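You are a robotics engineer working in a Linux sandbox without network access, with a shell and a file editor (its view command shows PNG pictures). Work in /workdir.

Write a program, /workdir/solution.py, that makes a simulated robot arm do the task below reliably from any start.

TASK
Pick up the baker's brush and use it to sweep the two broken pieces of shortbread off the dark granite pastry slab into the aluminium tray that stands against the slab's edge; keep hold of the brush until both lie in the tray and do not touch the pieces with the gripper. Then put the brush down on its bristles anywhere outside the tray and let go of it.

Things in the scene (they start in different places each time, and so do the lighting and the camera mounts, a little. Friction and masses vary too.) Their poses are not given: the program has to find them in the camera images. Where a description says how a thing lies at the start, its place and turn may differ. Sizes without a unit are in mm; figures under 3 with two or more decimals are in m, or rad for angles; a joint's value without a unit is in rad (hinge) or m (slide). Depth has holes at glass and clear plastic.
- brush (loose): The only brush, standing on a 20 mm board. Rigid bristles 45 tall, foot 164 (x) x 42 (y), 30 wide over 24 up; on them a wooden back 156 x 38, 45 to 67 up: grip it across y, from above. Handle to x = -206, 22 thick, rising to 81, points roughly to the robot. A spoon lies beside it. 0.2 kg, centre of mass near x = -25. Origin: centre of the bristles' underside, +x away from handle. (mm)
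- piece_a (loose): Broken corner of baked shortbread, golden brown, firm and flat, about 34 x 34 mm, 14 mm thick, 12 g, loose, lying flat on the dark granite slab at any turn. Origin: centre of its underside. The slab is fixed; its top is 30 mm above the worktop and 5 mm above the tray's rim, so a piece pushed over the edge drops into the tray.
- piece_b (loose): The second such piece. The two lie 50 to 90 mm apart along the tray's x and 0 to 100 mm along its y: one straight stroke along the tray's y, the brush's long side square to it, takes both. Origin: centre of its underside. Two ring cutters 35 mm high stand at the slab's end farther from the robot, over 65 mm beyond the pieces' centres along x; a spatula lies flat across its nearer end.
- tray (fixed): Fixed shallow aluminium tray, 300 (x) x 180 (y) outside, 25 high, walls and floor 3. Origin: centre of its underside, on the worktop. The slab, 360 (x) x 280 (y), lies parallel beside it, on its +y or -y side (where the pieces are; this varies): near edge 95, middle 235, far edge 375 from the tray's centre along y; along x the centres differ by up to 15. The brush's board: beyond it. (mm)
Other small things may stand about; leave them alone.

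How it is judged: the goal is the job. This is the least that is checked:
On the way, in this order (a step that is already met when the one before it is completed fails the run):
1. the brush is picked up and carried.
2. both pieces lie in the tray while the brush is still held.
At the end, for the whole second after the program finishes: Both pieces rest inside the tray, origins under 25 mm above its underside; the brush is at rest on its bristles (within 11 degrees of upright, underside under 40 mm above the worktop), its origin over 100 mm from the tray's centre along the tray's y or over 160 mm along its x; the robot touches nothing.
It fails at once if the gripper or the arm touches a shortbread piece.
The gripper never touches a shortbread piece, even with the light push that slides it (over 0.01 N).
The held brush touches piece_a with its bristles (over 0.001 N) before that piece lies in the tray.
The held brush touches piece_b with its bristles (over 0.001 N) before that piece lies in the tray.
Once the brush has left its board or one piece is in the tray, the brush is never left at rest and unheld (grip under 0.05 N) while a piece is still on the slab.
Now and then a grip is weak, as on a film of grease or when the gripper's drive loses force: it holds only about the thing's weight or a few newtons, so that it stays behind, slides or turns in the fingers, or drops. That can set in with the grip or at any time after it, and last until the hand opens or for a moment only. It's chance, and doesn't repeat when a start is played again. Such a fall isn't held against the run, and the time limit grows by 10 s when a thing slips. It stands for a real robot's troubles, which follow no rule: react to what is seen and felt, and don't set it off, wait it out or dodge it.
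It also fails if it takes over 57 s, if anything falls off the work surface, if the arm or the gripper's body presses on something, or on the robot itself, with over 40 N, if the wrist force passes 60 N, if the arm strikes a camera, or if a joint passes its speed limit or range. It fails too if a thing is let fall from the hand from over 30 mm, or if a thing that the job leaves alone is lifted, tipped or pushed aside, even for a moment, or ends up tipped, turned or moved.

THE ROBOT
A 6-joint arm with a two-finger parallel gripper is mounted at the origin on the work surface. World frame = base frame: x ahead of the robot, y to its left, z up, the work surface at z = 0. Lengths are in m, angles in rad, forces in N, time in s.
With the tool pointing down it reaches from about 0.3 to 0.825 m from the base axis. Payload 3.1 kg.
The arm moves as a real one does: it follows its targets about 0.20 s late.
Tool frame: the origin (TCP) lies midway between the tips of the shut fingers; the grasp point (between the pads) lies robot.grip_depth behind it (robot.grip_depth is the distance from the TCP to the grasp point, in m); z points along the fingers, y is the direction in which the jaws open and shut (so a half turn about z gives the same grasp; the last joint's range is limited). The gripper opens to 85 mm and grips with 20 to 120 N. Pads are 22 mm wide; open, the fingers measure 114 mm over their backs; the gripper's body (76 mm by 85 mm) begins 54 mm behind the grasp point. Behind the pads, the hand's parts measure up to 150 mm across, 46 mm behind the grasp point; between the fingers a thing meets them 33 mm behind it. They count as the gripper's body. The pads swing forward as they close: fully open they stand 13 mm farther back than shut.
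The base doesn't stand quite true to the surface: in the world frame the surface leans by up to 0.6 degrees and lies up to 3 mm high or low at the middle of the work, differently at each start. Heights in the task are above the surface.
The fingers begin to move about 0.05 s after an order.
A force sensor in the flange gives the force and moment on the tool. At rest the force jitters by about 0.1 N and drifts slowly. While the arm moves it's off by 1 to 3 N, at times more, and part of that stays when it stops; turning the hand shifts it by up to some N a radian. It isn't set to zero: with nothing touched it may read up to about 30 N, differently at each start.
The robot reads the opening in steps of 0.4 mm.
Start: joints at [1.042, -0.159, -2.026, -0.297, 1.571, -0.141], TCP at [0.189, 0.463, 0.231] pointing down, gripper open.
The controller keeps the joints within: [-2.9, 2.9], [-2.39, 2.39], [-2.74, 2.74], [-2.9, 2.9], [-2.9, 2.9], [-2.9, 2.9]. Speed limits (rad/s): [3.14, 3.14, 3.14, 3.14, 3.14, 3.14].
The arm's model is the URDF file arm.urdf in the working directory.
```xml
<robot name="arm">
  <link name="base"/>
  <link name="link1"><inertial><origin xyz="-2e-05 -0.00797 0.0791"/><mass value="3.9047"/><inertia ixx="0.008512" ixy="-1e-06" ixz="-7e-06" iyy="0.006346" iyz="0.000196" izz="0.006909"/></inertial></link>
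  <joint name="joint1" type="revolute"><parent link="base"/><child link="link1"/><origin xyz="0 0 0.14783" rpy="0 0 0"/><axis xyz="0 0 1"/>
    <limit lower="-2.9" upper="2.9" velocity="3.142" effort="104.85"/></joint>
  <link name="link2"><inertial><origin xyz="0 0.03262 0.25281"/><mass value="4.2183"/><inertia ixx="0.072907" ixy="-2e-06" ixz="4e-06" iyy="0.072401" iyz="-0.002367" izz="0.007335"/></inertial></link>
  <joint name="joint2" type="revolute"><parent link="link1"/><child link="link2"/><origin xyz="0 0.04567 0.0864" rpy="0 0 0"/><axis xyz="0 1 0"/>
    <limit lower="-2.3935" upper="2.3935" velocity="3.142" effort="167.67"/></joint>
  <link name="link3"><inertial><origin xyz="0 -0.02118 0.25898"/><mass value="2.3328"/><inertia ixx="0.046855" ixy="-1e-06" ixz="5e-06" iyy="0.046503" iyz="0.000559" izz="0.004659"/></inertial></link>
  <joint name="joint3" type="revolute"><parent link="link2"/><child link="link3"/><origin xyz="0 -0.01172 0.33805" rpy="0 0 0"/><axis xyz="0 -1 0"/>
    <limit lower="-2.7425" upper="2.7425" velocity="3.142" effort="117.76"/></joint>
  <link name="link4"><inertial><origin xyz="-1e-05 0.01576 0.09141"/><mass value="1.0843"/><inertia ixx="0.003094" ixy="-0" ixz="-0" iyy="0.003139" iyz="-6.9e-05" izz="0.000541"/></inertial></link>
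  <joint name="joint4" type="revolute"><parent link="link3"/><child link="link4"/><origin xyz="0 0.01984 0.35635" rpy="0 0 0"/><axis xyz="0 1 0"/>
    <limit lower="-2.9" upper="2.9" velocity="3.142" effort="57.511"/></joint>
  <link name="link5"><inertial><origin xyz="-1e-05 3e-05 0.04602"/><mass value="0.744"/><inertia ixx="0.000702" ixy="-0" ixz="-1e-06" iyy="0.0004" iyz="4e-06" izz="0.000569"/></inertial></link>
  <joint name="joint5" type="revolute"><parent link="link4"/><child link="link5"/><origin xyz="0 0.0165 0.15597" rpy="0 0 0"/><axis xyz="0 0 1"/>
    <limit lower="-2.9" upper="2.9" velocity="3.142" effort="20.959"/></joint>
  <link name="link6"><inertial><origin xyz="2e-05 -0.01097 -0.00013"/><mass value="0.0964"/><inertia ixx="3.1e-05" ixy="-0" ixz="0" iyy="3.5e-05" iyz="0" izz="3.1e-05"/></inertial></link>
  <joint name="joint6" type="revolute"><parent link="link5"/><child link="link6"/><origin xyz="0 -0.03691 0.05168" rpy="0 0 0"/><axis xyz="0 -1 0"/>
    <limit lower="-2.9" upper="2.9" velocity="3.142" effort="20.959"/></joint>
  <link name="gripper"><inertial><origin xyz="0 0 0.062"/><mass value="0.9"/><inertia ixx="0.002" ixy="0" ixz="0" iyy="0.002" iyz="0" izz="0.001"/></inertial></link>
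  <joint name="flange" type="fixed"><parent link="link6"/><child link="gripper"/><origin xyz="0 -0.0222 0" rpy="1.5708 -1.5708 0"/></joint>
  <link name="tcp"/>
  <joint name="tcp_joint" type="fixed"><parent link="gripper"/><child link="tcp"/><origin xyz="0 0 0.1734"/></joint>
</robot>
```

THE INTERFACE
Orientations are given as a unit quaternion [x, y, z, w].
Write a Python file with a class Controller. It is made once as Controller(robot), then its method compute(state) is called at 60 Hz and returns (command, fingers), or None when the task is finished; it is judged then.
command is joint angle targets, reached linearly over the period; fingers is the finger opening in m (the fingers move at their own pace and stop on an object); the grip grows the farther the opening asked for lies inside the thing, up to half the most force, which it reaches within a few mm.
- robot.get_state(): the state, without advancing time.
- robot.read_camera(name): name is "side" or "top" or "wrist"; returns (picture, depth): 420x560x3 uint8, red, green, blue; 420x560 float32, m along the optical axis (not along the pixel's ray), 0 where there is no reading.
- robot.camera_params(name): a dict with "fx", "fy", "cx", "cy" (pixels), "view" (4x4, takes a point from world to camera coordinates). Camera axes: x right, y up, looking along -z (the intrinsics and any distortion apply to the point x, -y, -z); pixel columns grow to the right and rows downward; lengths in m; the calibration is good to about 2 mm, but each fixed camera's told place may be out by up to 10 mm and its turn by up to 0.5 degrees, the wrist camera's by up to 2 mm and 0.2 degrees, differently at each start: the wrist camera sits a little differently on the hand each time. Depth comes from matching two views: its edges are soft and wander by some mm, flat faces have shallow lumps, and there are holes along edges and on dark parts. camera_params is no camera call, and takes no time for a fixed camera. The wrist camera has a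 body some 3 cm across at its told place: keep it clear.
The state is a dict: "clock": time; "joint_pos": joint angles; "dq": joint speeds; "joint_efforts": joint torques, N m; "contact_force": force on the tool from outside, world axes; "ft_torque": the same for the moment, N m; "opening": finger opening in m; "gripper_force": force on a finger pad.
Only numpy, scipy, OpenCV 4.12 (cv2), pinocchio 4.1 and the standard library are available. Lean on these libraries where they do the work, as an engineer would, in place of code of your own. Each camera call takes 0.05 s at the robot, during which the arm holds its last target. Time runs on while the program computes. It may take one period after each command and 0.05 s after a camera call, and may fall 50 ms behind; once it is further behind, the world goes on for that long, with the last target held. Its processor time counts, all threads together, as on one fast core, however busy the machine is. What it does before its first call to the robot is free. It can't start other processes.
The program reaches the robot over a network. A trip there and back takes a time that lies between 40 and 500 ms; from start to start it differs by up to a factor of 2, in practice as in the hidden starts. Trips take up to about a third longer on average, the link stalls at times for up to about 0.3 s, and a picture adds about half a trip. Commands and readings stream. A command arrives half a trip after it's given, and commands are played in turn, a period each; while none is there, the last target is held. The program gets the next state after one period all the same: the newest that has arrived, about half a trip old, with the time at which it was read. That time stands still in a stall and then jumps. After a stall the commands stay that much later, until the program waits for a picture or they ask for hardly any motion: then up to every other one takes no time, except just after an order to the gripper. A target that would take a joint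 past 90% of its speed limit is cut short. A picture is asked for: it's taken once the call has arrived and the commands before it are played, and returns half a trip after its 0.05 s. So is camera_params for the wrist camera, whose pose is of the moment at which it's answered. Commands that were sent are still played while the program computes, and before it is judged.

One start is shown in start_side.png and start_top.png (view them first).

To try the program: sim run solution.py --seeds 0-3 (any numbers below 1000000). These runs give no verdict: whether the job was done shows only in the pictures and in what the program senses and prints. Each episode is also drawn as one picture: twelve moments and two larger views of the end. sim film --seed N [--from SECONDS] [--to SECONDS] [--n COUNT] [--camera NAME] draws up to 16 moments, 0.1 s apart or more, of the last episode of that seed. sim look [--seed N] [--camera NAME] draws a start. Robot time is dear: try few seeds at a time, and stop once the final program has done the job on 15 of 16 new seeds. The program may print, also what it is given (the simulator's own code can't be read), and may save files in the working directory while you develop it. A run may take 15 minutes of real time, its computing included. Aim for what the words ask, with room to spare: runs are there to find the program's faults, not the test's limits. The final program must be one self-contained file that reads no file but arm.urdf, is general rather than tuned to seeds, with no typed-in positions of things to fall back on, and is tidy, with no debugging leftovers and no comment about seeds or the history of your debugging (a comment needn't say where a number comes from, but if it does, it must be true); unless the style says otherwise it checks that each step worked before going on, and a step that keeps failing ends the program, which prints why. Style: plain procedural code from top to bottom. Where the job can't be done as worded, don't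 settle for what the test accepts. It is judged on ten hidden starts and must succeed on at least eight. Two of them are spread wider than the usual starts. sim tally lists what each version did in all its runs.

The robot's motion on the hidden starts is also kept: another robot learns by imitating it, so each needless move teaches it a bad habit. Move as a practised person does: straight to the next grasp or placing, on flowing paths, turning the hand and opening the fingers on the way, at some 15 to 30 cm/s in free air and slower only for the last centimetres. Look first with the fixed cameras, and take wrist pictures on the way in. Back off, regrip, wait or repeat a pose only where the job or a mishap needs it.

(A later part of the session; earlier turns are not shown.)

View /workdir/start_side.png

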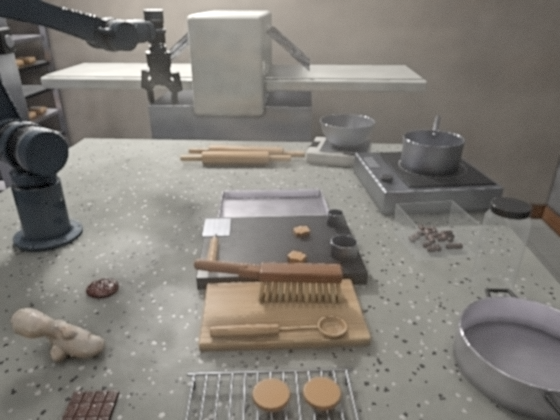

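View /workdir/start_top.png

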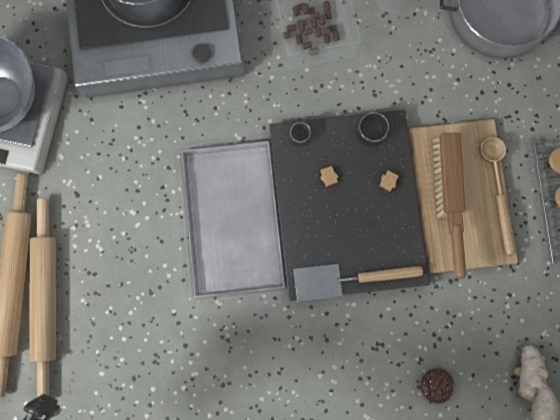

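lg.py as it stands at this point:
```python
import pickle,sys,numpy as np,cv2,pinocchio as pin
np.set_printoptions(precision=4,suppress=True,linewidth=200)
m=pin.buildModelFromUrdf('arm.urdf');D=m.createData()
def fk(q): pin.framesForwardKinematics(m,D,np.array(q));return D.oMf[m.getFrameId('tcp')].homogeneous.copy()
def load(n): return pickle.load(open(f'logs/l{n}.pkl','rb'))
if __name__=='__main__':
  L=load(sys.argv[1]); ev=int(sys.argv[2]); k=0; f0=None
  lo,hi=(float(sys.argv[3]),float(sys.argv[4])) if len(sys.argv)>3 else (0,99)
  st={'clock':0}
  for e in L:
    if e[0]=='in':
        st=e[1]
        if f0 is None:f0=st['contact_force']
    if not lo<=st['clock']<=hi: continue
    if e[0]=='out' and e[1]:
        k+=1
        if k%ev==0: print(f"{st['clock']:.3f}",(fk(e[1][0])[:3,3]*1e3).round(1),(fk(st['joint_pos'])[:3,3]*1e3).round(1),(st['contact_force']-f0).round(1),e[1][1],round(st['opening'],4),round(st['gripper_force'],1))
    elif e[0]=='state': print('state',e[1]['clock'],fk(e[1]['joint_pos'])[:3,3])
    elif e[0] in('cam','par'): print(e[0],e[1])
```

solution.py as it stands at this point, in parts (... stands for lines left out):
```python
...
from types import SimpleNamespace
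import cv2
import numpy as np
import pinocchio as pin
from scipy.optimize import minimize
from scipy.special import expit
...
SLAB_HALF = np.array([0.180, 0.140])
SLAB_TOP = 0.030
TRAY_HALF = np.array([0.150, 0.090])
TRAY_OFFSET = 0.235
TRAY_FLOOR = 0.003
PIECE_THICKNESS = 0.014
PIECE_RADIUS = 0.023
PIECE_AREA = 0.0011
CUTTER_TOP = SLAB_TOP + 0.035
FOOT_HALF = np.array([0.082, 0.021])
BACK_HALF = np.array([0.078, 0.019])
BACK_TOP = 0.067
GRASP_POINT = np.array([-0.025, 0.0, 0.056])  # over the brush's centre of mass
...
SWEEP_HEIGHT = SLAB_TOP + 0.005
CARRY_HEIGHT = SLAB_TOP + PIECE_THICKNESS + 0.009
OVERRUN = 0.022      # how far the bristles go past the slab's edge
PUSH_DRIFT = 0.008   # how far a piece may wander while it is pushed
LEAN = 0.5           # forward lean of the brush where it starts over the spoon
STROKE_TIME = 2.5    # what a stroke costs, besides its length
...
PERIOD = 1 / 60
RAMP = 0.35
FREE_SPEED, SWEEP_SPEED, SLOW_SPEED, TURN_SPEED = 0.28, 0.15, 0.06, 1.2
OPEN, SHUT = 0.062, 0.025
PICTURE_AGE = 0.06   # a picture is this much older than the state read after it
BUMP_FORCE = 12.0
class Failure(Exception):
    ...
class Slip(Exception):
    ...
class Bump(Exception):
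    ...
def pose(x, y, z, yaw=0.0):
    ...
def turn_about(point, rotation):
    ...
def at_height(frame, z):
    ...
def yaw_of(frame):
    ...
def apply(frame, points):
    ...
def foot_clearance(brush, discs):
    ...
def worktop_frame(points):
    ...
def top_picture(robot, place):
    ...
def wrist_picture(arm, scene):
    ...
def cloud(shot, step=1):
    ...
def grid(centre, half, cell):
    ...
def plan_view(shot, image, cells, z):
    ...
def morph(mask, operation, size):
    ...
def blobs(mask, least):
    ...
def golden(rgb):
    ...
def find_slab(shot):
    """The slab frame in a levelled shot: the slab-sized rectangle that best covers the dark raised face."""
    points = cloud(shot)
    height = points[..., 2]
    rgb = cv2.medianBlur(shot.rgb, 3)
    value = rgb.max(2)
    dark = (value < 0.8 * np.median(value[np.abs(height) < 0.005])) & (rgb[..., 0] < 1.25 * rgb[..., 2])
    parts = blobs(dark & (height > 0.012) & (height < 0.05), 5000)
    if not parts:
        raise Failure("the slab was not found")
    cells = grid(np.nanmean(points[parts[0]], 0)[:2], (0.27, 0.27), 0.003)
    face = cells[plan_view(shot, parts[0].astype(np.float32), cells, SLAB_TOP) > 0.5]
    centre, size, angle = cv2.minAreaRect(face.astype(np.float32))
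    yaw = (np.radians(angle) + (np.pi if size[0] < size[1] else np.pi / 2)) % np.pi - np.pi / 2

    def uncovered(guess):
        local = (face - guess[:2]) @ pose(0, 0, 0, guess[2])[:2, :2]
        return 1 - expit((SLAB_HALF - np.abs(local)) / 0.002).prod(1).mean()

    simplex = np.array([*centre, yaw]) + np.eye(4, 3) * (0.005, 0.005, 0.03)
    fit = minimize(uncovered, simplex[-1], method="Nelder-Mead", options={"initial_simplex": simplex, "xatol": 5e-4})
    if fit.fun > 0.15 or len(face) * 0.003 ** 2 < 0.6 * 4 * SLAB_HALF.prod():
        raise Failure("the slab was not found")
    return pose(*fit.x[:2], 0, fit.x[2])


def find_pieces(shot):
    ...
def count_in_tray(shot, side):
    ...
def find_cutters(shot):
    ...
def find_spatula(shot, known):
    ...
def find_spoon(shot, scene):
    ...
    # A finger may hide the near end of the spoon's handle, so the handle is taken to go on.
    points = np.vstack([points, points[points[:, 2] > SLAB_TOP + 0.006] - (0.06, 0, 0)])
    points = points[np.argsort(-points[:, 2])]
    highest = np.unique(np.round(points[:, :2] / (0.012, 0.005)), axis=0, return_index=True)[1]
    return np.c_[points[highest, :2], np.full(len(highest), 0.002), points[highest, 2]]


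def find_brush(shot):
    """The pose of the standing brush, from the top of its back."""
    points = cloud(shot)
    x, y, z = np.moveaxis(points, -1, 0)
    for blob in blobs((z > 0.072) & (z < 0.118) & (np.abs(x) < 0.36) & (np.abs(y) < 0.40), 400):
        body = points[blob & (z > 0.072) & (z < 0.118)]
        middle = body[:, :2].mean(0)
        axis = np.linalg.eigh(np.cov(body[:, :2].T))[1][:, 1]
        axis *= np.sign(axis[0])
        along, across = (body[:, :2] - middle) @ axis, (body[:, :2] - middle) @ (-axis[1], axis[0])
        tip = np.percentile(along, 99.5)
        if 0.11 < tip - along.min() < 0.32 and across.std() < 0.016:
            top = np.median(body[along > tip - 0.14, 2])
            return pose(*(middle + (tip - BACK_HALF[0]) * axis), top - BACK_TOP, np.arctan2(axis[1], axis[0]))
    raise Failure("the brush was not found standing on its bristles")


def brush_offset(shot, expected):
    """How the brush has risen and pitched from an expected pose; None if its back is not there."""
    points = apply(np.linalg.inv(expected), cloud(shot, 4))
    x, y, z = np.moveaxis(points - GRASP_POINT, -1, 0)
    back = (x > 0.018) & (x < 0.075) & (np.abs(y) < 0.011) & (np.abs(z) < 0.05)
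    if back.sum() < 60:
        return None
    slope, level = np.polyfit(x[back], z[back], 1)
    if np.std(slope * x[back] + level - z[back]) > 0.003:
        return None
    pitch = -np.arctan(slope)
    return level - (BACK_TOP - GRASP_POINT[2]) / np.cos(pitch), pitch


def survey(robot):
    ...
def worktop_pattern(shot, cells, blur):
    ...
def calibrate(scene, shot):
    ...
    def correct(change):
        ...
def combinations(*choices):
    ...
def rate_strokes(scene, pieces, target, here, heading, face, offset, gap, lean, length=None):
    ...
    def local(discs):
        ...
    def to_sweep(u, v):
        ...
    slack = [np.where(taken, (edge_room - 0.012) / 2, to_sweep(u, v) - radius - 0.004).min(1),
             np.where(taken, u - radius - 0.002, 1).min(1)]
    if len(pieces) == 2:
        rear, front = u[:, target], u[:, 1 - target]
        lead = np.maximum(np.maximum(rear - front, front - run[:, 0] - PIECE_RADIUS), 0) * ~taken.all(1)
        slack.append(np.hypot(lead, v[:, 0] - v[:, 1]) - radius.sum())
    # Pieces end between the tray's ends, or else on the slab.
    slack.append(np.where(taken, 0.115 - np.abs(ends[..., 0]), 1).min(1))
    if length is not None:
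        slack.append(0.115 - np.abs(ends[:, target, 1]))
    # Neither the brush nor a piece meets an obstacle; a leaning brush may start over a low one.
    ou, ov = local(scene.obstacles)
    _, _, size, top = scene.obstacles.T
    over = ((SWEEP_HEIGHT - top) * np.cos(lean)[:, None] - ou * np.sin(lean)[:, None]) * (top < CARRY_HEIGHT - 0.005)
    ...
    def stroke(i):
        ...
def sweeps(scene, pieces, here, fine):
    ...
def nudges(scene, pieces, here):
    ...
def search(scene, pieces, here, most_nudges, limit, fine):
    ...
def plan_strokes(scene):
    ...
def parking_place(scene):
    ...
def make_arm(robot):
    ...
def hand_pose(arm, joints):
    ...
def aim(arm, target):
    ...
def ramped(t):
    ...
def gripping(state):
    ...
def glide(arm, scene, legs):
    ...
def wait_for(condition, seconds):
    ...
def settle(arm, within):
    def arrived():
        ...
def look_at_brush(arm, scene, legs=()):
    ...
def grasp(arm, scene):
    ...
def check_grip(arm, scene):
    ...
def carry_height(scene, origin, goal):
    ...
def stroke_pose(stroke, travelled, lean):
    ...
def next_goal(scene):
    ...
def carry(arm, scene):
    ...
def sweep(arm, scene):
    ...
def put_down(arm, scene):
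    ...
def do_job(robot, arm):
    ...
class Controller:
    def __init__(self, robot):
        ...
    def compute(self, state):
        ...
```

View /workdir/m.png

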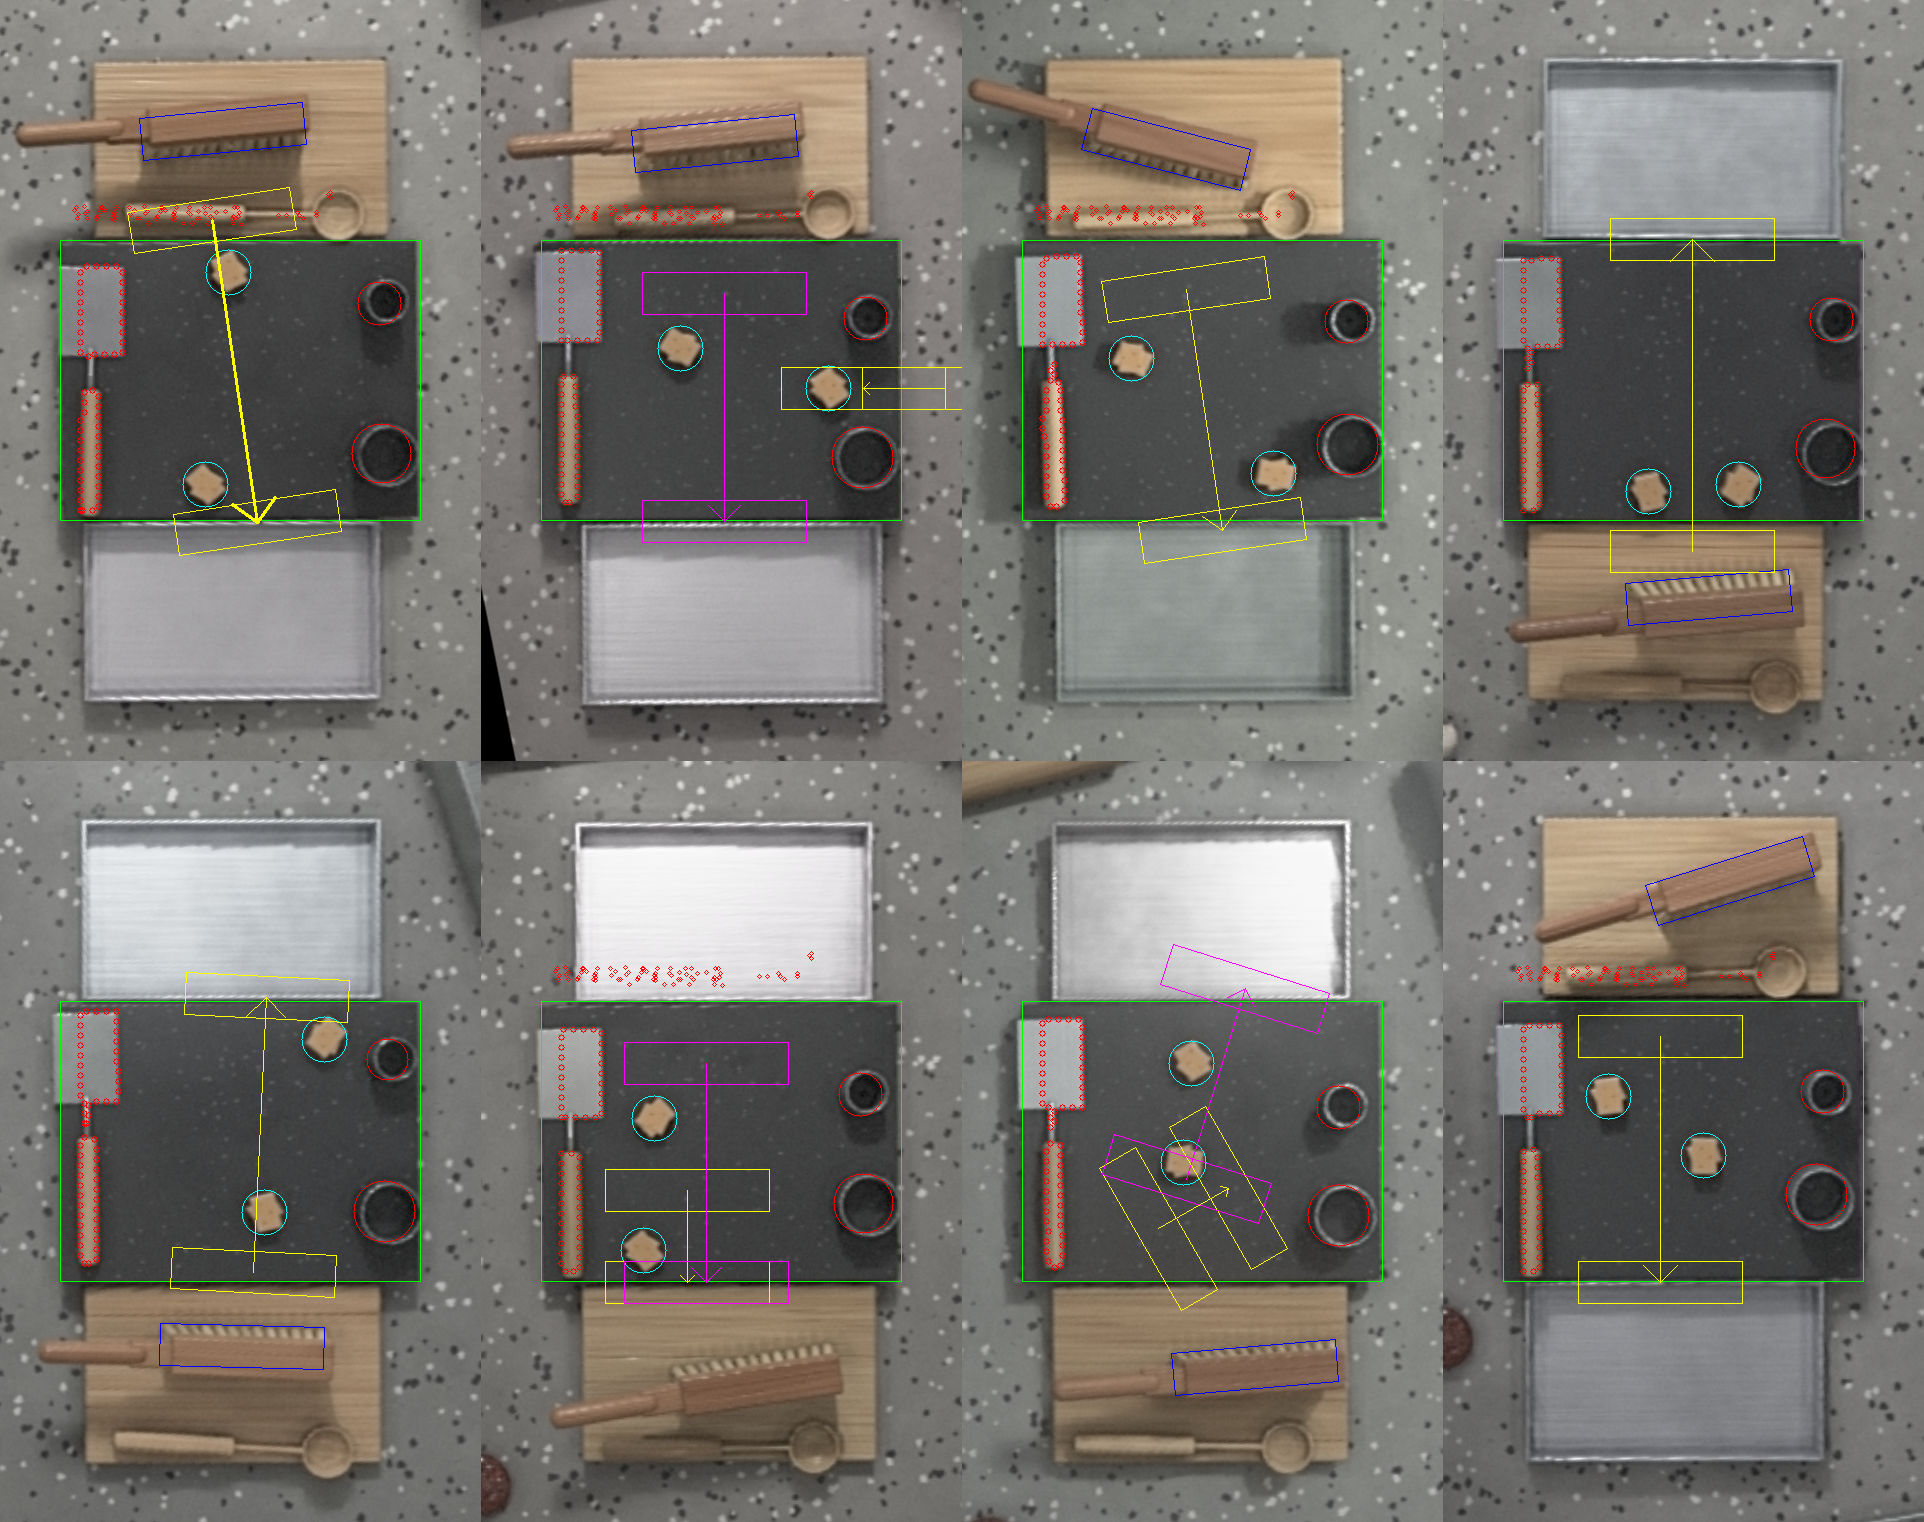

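```bash
cd /workdir; python3 - <<'E'
s=open('solution.py').read()
s=s.replace('''    parts = blobs(dark & (height > 0.012) & (height < 0.05), 5000)
''','''    dark &= (height > 0.012) & (height < 0.05)
    parts = blobs(dark, 5000)
''')
s=s.replace('''    face = cells[plan_view(shot, parts[0].astype(np.float32), cells, SLAB_TOP) > 0.5]
    centre, size, angle = cv2.minAreaRect(face.astype(np.float32))
''','''    main, face = (cells[plan_view(shot, mask.astype(np.float32), cells, SLAB_TOP) > 0.5]
                  for mask in (parts[0], dark & morph(parts[0], cv2.MORPH_DILATE, 51)))
    centre, size, angle = cv2.minAreaRect(main.astype(np.float32))
''')
a=s.index('def find_brush'); b=s.index('def brush_offset')
s=s[:a]+'''def find_brush(shot):
    """The pose of the standing brush: the bar of its size and height that is nearest to the slab."""
    points = cloud(shot)
    x, y, z = np.moveaxis(points, -1, 0)
    high = (z > 0.072) & (z < 0.118) & (np.abs(x) < 0.36) & (np.abs(y) < 0.42)
    found = []
    for blob in blobs(high, 400):
        body = points[blob & high]
        middle = body[:, :2].mean(0)
        axis = np.linalg.eigh(np.cov(body[:, :2].T))[1][:, 1]
        axis *= np.sign(axis[0])
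        along, across = (body[:, :2] - middle) @ axis, (body[:, :2] - middle) @ (-axis[1], axis[0])
        tip = np.percentile(along, 99.5)
        top = np.median(body[along > tip - 0.14, 2])
        origin = middle + (tip - BACK_HALF[0]) * axis
        if 0.11 < tip - along.min() < 0.32 and across.std() < 0.016 and top > 0.078 and abs(origin[1]) < 0.335:
            found.append(pose(*origin, top - BACK_TOP, np.arctan2(axis[1], axis[0])))
    if not found:
        raise Failure("the brush was not found standing on its bristles")
    return min(found, key=lambda brush: np.linalg.norm(brush[:2, 3]))


'''+s[b:]
s=s.replace("0.115 - np.abs(ends[..., 0])","0.108 - np.abs(ends[..., 0])")
open('solution.py','w').write(s)
E
OMP_NUM_THREADS=1 python3 t2.py | tail -7; cat solution.py footer.py > dev.py; sim run dev.py --seeds 7;  sim run dev.py --seeds 88
```

View /workdir/m.png

```text
0.348 [np.float64(6.6), np.float64(5.5)]
0.067 [np.float64(7.6)]
0.026 [np.float64(5.3)]
0.04 [np.float64(7.9)]
0.155 [np.float64(5.2), np.float64(6.9)]
0.178 [np.float64(6.0), np.float64(5.6)]
0.048 [np.float64(6.0)]
seed 7: ran (2.97 s, 0.15 s of it while the program computed)
  peaks (forces smoothed over 0.04 s; joint_speed as a share of its limit): {'wrist_N': 3.69, 'joint_speed': 0.25}
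  printed:
    Stopped: the hand met something.
    /workdir/logs/l1.pkl
seed 7 drawn, picture: /workdir/pics/film_10_7.png
1 run
seed 88: ran (12.45 s, 0.22 s of it while the program computed)
  peaks (forces smoothed over 0.04 s; joint_speed as a share of its limit): {'wrist_N': 5.0, 'joint_speed': 0.33}
  printed:
    brush [-0.01808564  0.24760492  0.01936551] [-0.01776455  0.24853798  0.01998955] [[-0.01269632  0.10734623  0.023     ]
     [-0.03581953 -0.10413905  0.023     ]] [[-0.01094602  0.10804425  0.023     ]]
    namespace(cost=np.float64(10.027267115001912), start=array([-0.02867615,  0.15954436]), end=array([ 0.01696301, -0.14243131]), yaw=np.float64(0.1500000000000008), lean=np.float64(0.5), ahead=array([ 0.14943813, -0.98877108]), run=np.float64(0.30540504324022005), left_over=array([], shape=(0, 3), dtype=float64))
    grip 4.1833 (np.float64(-0.0005655505123961808), np.float64(0.00044914120692103154))
    grip 5.0833 (np.float64(-0.0006213418800393652), np.float64(-0.00059414354726257))
    [[-0.01076703  0.10528462  0.023     ]]
    grip 9.2667 (np.float64(-0.0005622764129741258), np.float64(0.0008062216358863862))
    in tray 1
    final (np.float64(0.0031726550823552874), np.float64(0.0011809119646289234))
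    /workdir/logs/l2.pkl
seed 88 drawn, picture: /workdir/pics/film_11_88.png
1 run
```

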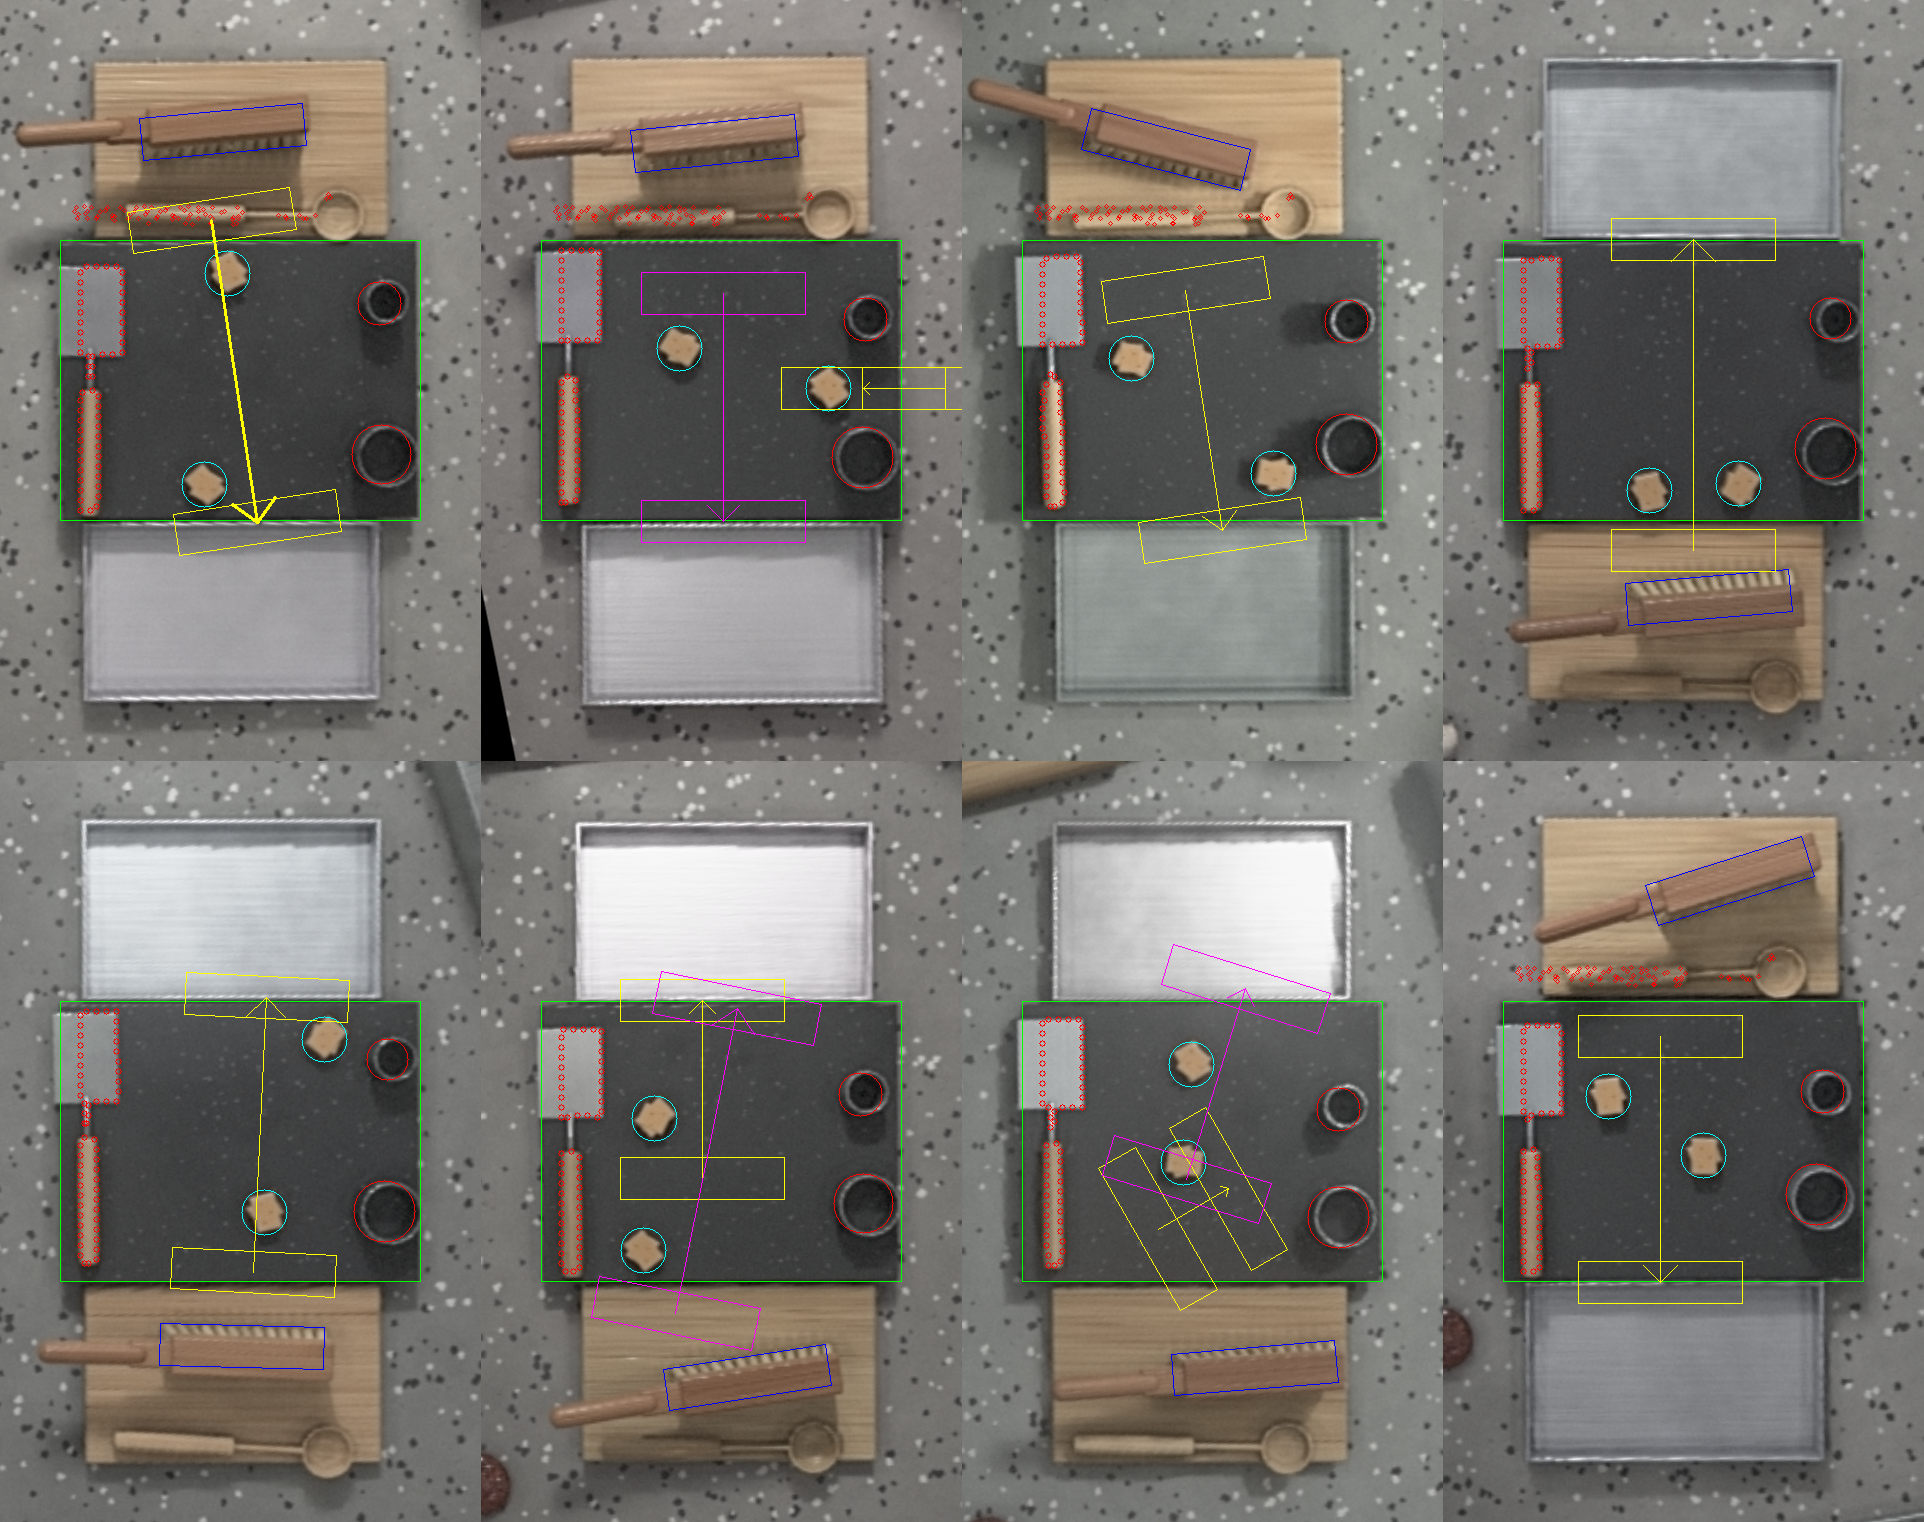

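```bash
cd /workdir; python3 lg.py 1 4; python3 lg.py 2 5 3 12
```

View /workdir/pics/film_11_88.png

```text
par wrist
state 0.025 [0.1868 0.4596 0.2261]
par top
cam top
par top
0.350 [187.1 459.1 226.1] [186.8 459.6 226.1] [ 0.3 -0.1  0.2] 0.085 0.0853 0.0
0.417 [188.8 455.7 226.1] [186.8 459.6 226.1] [ 0.1 -0.4  0. ] 0.085 0.085 0.0
0.483 [192.7 448.  226.1] [186.8 459.6 226.1] [-0.1 -0.2  0.3] 0.085 0.085 0.0
0.550 [199.  435.7 226.1] [186.9 459.4 226.8] [-0.1  0.2  0.2] 0.085 0.085 0.0
0.625 [206.9 420.1 226. ] [187.2 457.  226.9] [-0.3  0.3 -0.3] 0.085 0.085 0.0
0.692 [215.4 403.5 226. ] [188.3 451.5 226.4] [-1.8  0.5 -0.2] 0.085 0.085 0.0
0.758 [223.8 386.8 226. ] [194.4 441.7 226.3] [0.1 0.7 0.1] 0.085 0.085 0.0
0.817 [232.3 370.2 226. ] [199.9 431.1 226.4] [-0.4  0.5  0.2] 0.085 0.085 0.0
0.892 [240.8 353.5 226. ] [208.4 415.3 226.7] [-0.4 -0.1 -0.4] 0.085 0.085 0.0
0.958 [249.2 336.9 226. ] [216.5 400.1 226.9] [ 0.1 -0.5  0.4] 0.085 0.085 0.0
1.025 [257.7 320.3 226. ] [224.7 384.3 227. ] [-0.8 -1.  -0.1] 0.085 0.085 0.0
1.092 [266.1 303.6 226. ] [233.1 368.1 227.1] [-0.2 -0.1 -0.3] 0.085 0.085 0.0
1.158 [274.6 287.  226. ] [241.6 351.8 227.2] [ 0.9 -0.1 -0.4] 0.085 0.085 0.0
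1.208 [283.1 270.3 225.9] [247.9 339.5 227.2] [ 0.8 -0.7 -0.2] 0.085 0.085 0.0
1.275 [291.5 253.7 225.9] [256.4 323.1 227.2] [ 0.5 -0.1  0.2] 0.085 0.085 0.0
1.275 [300.  237.1 225.9] [256.4 323.1 227.2] [ 0.5 -0.1  0.2] 0.085 0.085 0.0
1.275 [308.4 220.4 225.9] [256.4 323.1 227.2] [ 0.5 -0.1  0.2] 0.085 0.085 0.0
3.058 [473.  333.8  59.7] [477.4 333.3  80.1] [-0.6 -1.2  0.5] 0.062 0.0621 0.0
3.142 [473.  333.8  59.7] [476.9 333.1  72.6] [-1.3 -1.5  0.9] 0.062 0.0621 0.0
3.233 [473.  333.8  59.7] [475.9 332.7  66.1] [-0.8 -1.2  0.3] 0.062 0.0621 0.0
3.375 [473.  333.8  59.7] [474.5 333.2  62. ] [-1.7 -1.1  0.3] 0.025 0.0621 0.0
3.467 [473.  333.8  59.7] [474.  333.5  61. ] [-0.6 -1.7 -0.1] 0.025 0.0514 0.0
3.550 [473.  333.8  59.7] [473.4 334.3  60.6] [-0.8 -1.2  0.1] 0.025 0.0389 0.0
3.625 [473.  333.8  60.3] [473.4 334.8  60.9] [-1.2 -2.2 -1. ] 0.025 0.037 62.7
3.708 [473.  333.7  65.7] [473.4 334.8  60.8] [-1.  -1.6  1.4] 0.025 0.037 63.0
3.800 [473.  333.7  76.1] [473.4 334.8  60.8] [-0.9 -1.5  0.9] 0.025 0.037 63.0
3.875 [473.1 333.6  86.6] [473.  334.5  60.8] [ 0.8 -1.1  1.8] 0.025 0.037 63.1
3.967 [473.1 333.5  92.1] [469.9 332.7  62.8] [-1.2 -1.3 -3.2] 0.025 0.037 62.7
4.042 [473.1 333.5  92.7] [468.8 331.9  69. ] [-1.1 -1.9 -3.6] 0.025 0.037 62.7
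cam wrist
state 4.1833 [0.4715 0.3332 0.0847]
4.250 [473.1 332.4  92.8] [471.9 333.3  88. ] [-1.1 -1.8 -2.5] 0.025 0.037 62.7
4.325 [473.  325.9  93.1] [472.  333.4  89.8] [-1.1 -1.5 -2.2] 0.025 0.037 62.7
4.408 [472.9 311.8  93.7] [472.1 333.4  91.1] [-1.4 -1.2 -3.1] 0.025 0.037 62.6
4.500 [472.6 291.5  94.6] [471.1 335.   94.4] [-0.1 -0.9 -1.9] 0.025 0.037 62.6
4.575 [472.4 269.4  95.7] [469.8 330.1  95. ] [-1.4 -0.2 -3.1] 0.025 0.037 62.6
4.667 [472.2 248.4  96.6] [471.  312.8  95.1] [-0.9 -0.3 -2.6] 0.025 0.037 62.6
4.742 [472.  232.6  97.4] [471.5 295.9  95.4] [-0.4 -0.6 -2.3] 0.025 0.037 62.6
4.833 [471.9 224.4  97.8] [472.  273.5  96.1] [-1.4 -0.3 -2.9] 0.025 0.037 62.5
4.917 [471.9 222.4  97.8] [474.6 253.1  98.3] [-1.3 -0.9 -2.1] 0.025 0.037 62.6
cam wrist
state 5.0833 [0.4755 0.2289 0.0996]
5.117 [471.9 222.4  97.7] [475.4 227.   99.9] [-0.7 -2.7 -3.5] 0.025 0.037 62.6
5.200 [471.9 222.4  96. ] [474.6 224.6  99.9] [-1.3 -1.3 -3.6] 0.025 0.037 62.6
5.292 [471.9 222.5  91.2] [473.5 223.5  99.1] [-0.8 -1.3 -3. ] 0.025 0.037 62.6
5.375 [471.9 222.5  85.4] [472.8 223.1  98.5] [-0.9 -1.5 -3.3] 0.025 0.037 62.6
5.458 [471.9 222.5  81.2] [472.3 223.   96.8] [-0.7 -1.  -2.6] 0.025 0.037 62.6
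5.542 [471.9 222.2  79.9] [472.3 222.8  92.4] [-0.8 -1.6 -2.6] 0.025 0.037 62.6
5.625 [472.5 219.3  79.9] [471.9 222.6  87.2] [-1.4 -1.7 -3.1] 0.025 0.037 62.6
5.708 [474.  212.3  79.8] [471.7 222.3  83.6] [-0.9 -1.6 -3. ] 0.025 0.037 62.6
5.783 [476.3 201.6  79.7] [471.9 221.4  81.8] [-1.  -1.4 -2.8] 0.025 0.037 62.6
5.867 [478.9 189.5  79.6] [472.5 219.7  81.3] [-1.4 -2.  -3.2] 0.025 0.037 62.6
5.950 [481.4 177.2  79.5] [472.5 215.2  79.6] [-1.2  0.6 -2.8] 0.025 0.037 62.6
6.033 [484.  165.   79.3] [473.4 203.8  76.4] [-0.6 -1.1 -3.4] 0.025 0.037 62.6
6.125 [486.6 152.8  79. ] [475.7 191.   75.7] [-1.  -1.  -2.3] 0.025 0.037 62.7
6.200 [489.2 140.5  78.8] [478.6 179.7  76. ] [-0.5 -1.2 -3.7] 0.025 0.037 62.6
6.283 [491.8 128.3  78.5] [482.1 167.2  76.8] [-1.  -1.6 -3.3] 0.025 0.037 62.6
6.367 [494.4 116.1  78.3] [485.5 154.8  77.5] [-1.2 -1.3 -2.9] 0.025 0.037 62.6
6.458 [497.  103.9  78. ] [488.7 141.2  77.9] [-1.9 -1.2 -2.4] 0.025 0.037 62.6
6.533 [499.5  91.6  77.8] [491.2 130.3  77.8] [-1.3 -0.2 -2.6] 0.025 0.037 62.6
6.617 [502.1  79.4  77.5] [493.7 118.1  77.6] [-1.  -1.  -2.7] 0.025 0.037 62.6
6.708 [504.7  67.2  77.2] [496.5 104.6  77.3] [-1.3 -1.3 -3.1] 0.025 0.037 62.6
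6.792 [507.3  55.   76.8] [498.9  92.4  77.1] [-1.3 -0.8 -2.3] 0.025 0.037 62.6
6.875 [509.9  42.7  76.4] [501.1  80.3  77. ] [-1.1 -1.  -2.5] 0.025 0.037 62.6
6.950 [512.5  30.5  75.9] [502.9  69.4  77.1] [-1.7 -1.1 -2.5] 0.025 0.037 62.6
7.042 [515.   18.3  75.3] [506.3  55.9  78.2] [-0.8 -0.9 -2.4] 0.025 0.037 62.6
7.117 [517.6   6.1  74.8] [508.7  44.9  78.1] [-2.2 -0.8 -2.1] 0.025 0.037 62.6
7.208 [520.2  -6.1  74.3] [511.5  31.5  77.6] [-1.7 -1.1 -2.4] 0.025 0.037 62.6
7.283 [522.8 -18.4  73.8] [514.   20.5  77.2] [-1.4 -0.1 -3.1] 0.025 0.037 62.6
7.375 [525.4 -30.6  73.3] [517.3   6.9  76.3] [-1.1 -1.2 -2.7] 0.025 0.037 62.6
7.458 [527.8 -42.1  72.8] [520.   -5.4  75.2] [-1.1 -0.3 -2.7] 0.025 0.037 62.6
7.542 [529.6 -50.6  72.4] [522.6 -17.6  74.2] [-0.9 -1.1 -2.3] 0.025 0.037 62.6
7.617 [530.5 -55.   72.2] [524.9 -28.4  73.5] [-1.5 -0.4 -2.2] 0.025 0.037 62.5
7.700 [530.7 -55.9  72.2] [527.1 -38.9  72.9] [-0.9 -2.3 -2.4] 0.025 0.037 62.5
7.783 [530.6 -55.6  72.3] [528.7 -47.   72.4] [-1.  -1.7 -2.8] 0.025 0.037 62.5
7.875 [530.1 -52.9  73.5] [529.7 -52.8  72.2] [-0.9 -1.4 -2.1] 0.025 0.037 62.5
7.942 [528.7 -46.3  76.2] [529.9 -55.3  72.2] [-0.9 -1.7 -2.5] 0.025 0.037 62.5
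8.033 [526.6 -36.3  80.4] [530.  -56.6  72.4] [-0.4 -1.6 -2.1] 0.025 0.037 62.5
8.117 [524.3 -25.5  84.9] [529.9 -56.   72.8] [-1.5 -1.7 -3.4] 0.025 0.037 62.5
8.200 [522.6 -17.4  88.3] [531.3 -49.7  78. ] [-0.2 -1.9 -2.3] 0.025 0.037 62.5
8.292 [521.7 -13.1  90.1] [529.1 -38.6  82.1] [-1.6 -1.8 -1.5] 0.025 0.037 62.5
8.367 [521.5 -12.   90.5] [526.8 -29.   85.1] [-1.5 -1.9 -3.1] 0.025 0.037 62.5
8.458 [521.4 -11.8  90.6] [524.8 -17.7  88.2] [-1.1 -1.9 -2.1] 0.025 0.037 62.5
8.533 [521.2  -7.7  90.6] [523.7 -10.8  89.6] [-1.  -1.4 -1.8] 0.025 0.037 62.5
8.625 [520.4   4.   90.7] [522.5 -12.   90.3] [-0.8 -1.8 -1.9] 0.025 0.037 62.5
8.700 [519.2  23.2  90.8] [521.9 -10.8  90.5] [-0.3 -1.8 -2.2] 0.025 0.037 62.5
8.783 [517.8  46.2  91. ] [521.3  -8.   90.6] [-0.9 -2.7 -1.8] 0.025 0.037 62.5
8.875 [516.4  67.3  91.2] [520.6   5.4  90.8] [-0.4 -2.5 -1.8] 0.025 0.037 62.5
8.958 [515.5  81.8  91.3] [519.8  22.6  90.9] [-1.3 -2.5 -2. ] 0.025 0.037 62.5
9.042 [515.1  88.4  91.3] [518.6  42.3  91. ] [-1.  -1.2 -2. ] 0.025 0.037 62.5
9.125 [515.   89.4  91.3] [516.8  61.4  91. ] [-1.2 -1.2 -2.1] 0.025 0.037 62.5
cam wrist
state 9.2667 [0.5135 0.0834 0.0907]
cam top
par top
9.450 [515.   89.4  90.8] [513.4  89.6  91.6] [-1.4 -1.6 -2.6] 0.025 0.037 62.5
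9.533 [515.   89.5  87.9] [514.2  89.7  92. ] [-1.3 -1.8 -2.3] 0.025 0.037 62.5
9.608 [515.   89.5  82.3] [514.3  89.7  91.5] [-1.1 -1.4 -1.9] 0.025 0.037 62.5
9.700 [515.   89.6  75.6] [513.7  89.6  89. ] [-2.  -2.1 -1.9] 0.025 0.037 62.5
9.783 [515.   89.6  70.9] [515.5  89.6  87. ] [-1.7 -1.6 -1.7] 0.025 0.037 62.5
9.858 [515.   89.6  68.8] [517.4  89.6  84.2] [-1.1 -0.8 -1.2] 0.025 0.037 62.5
9.950 [515.   89.6  68.3] [516.9  89.6  78. ] [-1.  -0.8 -2.9] 0.025 0.037 62.5
10.025 [515.   89.6  68.3] [516.1  89.6  73.7] [-1.3 -1.4 -2.6] 0.025 0.037 62.5
10.117 [515.   89.6  68.3] [515.7  89.6  70.9] [-0.9 -1.6 -2. ] 0.025 0.037 62.5
10.200 [515.   89.6  68.3] [515.5  89.6  69.6] [-0.8 -1.9 -1.6] 0.062 0.037 62.5
10.283 [515.   89.6  68.3] [515.6  89.7  69.3] [-1.4 -1.6 -0.5] 0.062 0.0385 0.0
10.350 [515.   89.6  68.6] [515.8  89.7  69.5] [-1.3 -1.3  0.2] 0.062 0.0476 0.0
10.442 [515.   89.6  72.7] [515.6  89.7  69.1] [-1.5 -1.8  0.1] 0.062 0.061 0.0
10.525 [515.   89.5  84.3] [515.4  89.7  69. ] [-1.6 -1.7  0.3] 0.062 0.0621 0.0
10.617 [515.1  89.3 103.3] [514.9  89.6  68.9] [-0.6 -1.4 -0.1] 0.062 0.0621 0.0
10.700 [515.1  89.2 122.2] [511.8  89.5  71.8] [-2.3 -1.7 -0.8] 0.062 0.0621 0.0
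10.775 [515.1  89.1 133.9] [510.8  89.4  81. ] [-1.2 -1.6 -0.9] 0.062 0.0621 0.0
10.867 [515.1  89.1 138. ] [512.2  89.5  98.7] [-1.2 -2.2 -0.3] 0.062 0.0621 0.0
10.942 [515.1  89.1 138.3] [513.   89.6 112.2] [-1.7 -1.4  0.3] 0.062 0.0621 0.0
cam wrist
state 11.1333 [0.5131 0.0896 0.13  ]
```

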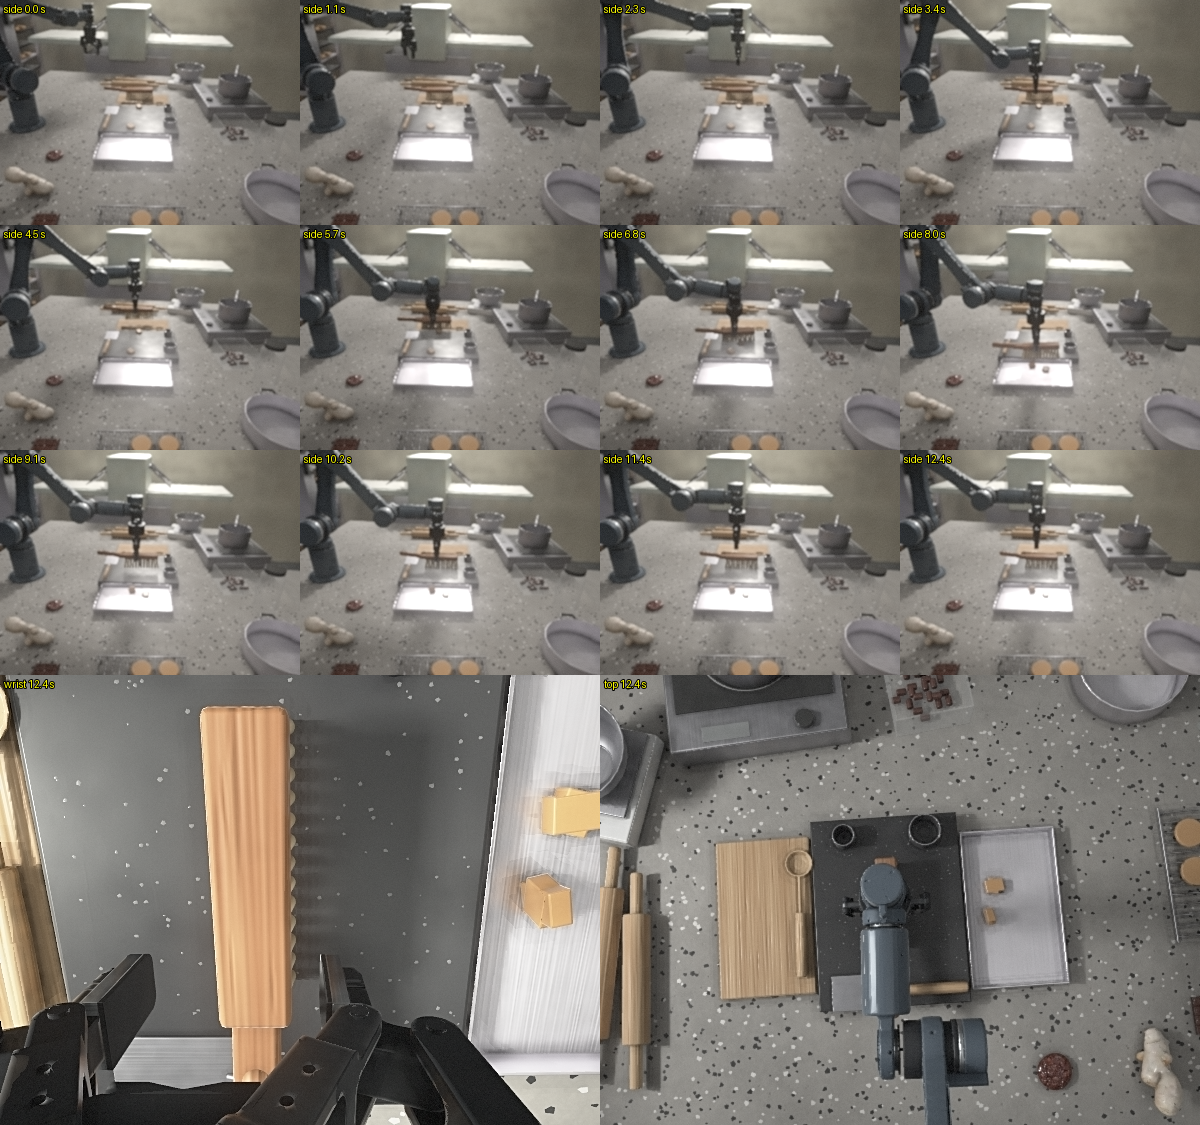

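```bash
cd /workdir; python3 - <<'E'
from lg import *
L=load(1); S=[e[1] for e in L if e[0]=='in']
for s in S[-16:]: print(s['clock'],s['contact_force']-S[0]['contact_force'],s['dq'].round(2))
for n in (0,2):
    S=[e[1] for e in load(n) if e[0]=='in']; F=np.array([s['contact_force'] for s in S]); print(np.sort(np.linalg.norm(F-F[0],axis=1))[-8:])
    C=np.array([s['clock'] for s in S]); print(np.sort(np.diff(C))[-12:])
E
```

```text
1.225 [ 1.0301  0.1004 -0.164 ] [-0.64 -0.45 -0.27  0.17  0.   -0.27]
1.25 [-0.0066 -0.3486 -0.4359] [-0.65 -0.44 -0.26  0.17  0.   -0.27]
1.2667 [ 0.3164 -0.3031  0.1379] [-0.66 -0.43 -0.26  0.17 -0.   -0.28]
1.275 [ 0.5247 -0.1312  0.1557] [-0.66 -0.43 -0.26  0.17  0.   -0.28]
1.275 [ 0.5247 -0.1312  0.1557] [-0.66 -0.43 -0.26  0.17  0.   -0.28]
1.275 [ 0.5247 -0.1312  0.1557] [-0.66 -0.43 -0.26  0.17  0.   -0.28]
1.275 [ 0.5247 -0.1312  0.1557] [-0.66 -0.43 -0.26  0.17  0.   -0.28]
1.275 [ 0.5247 -0.1312  0.1557] [-0.66 -0.43 -0.26  0.17  0.   -0.28]
1.275 [ 0.5247 -0.1312  0.1557] [-0.66 -0.43 -0.26  0.17  0.   -0.28]
1.275 [ 0.5247 -0.1312  0.1557] [-0.66 -0.43 -0.26  0.17  0.   -0.28]
1.275 [ 0.5247 -0.1312  0.1557] [-0.66 -0.43 -0.26  0.17  0.   -0.28]
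1.275 [ 0.5247 -0.1312  0.1557] [-0.66 -0.43 -0.26  0.17  0.   -0.28]
1.4333 [ 0.6864 -1.5439  0.0556] [-0.64 -0.27 -0.15  0.11 -0.   -0.22]
1.4583 [ 1.1696 -0.5605  0.5105] [-0.62 -0.23 -0.12  0.09 -0.   -0.19]
1.475 [ 1.1355 -0.7999  0.1898] [-0.48 -0.18 -0.1   0.08 -0.37 -0.17]
1.4917 [  9.4811 -12.6639   0.9107] [-0.33 -0.17 -0.1   0.08  0.11 -0.16]
[4.3593 4.4617 4.5173 5.0032 5.1539 5.1542 5.6643 9.275 ]
[0.0333 0.0333 0.0333 0.0334 0.0334 0.0334 0.0917 0.1416 0.15   0.2083 0.2166 0.2583]
[ 5.7151  5.7818  6.5046  6.7234  7.613   8.0785  8.3252 14.1659]
[0.0333 0.0333 0.0334 0.0334 0.0334 0.075  0.0917 0.1334 0.1416 0.2    0.2167 0.2583]
```

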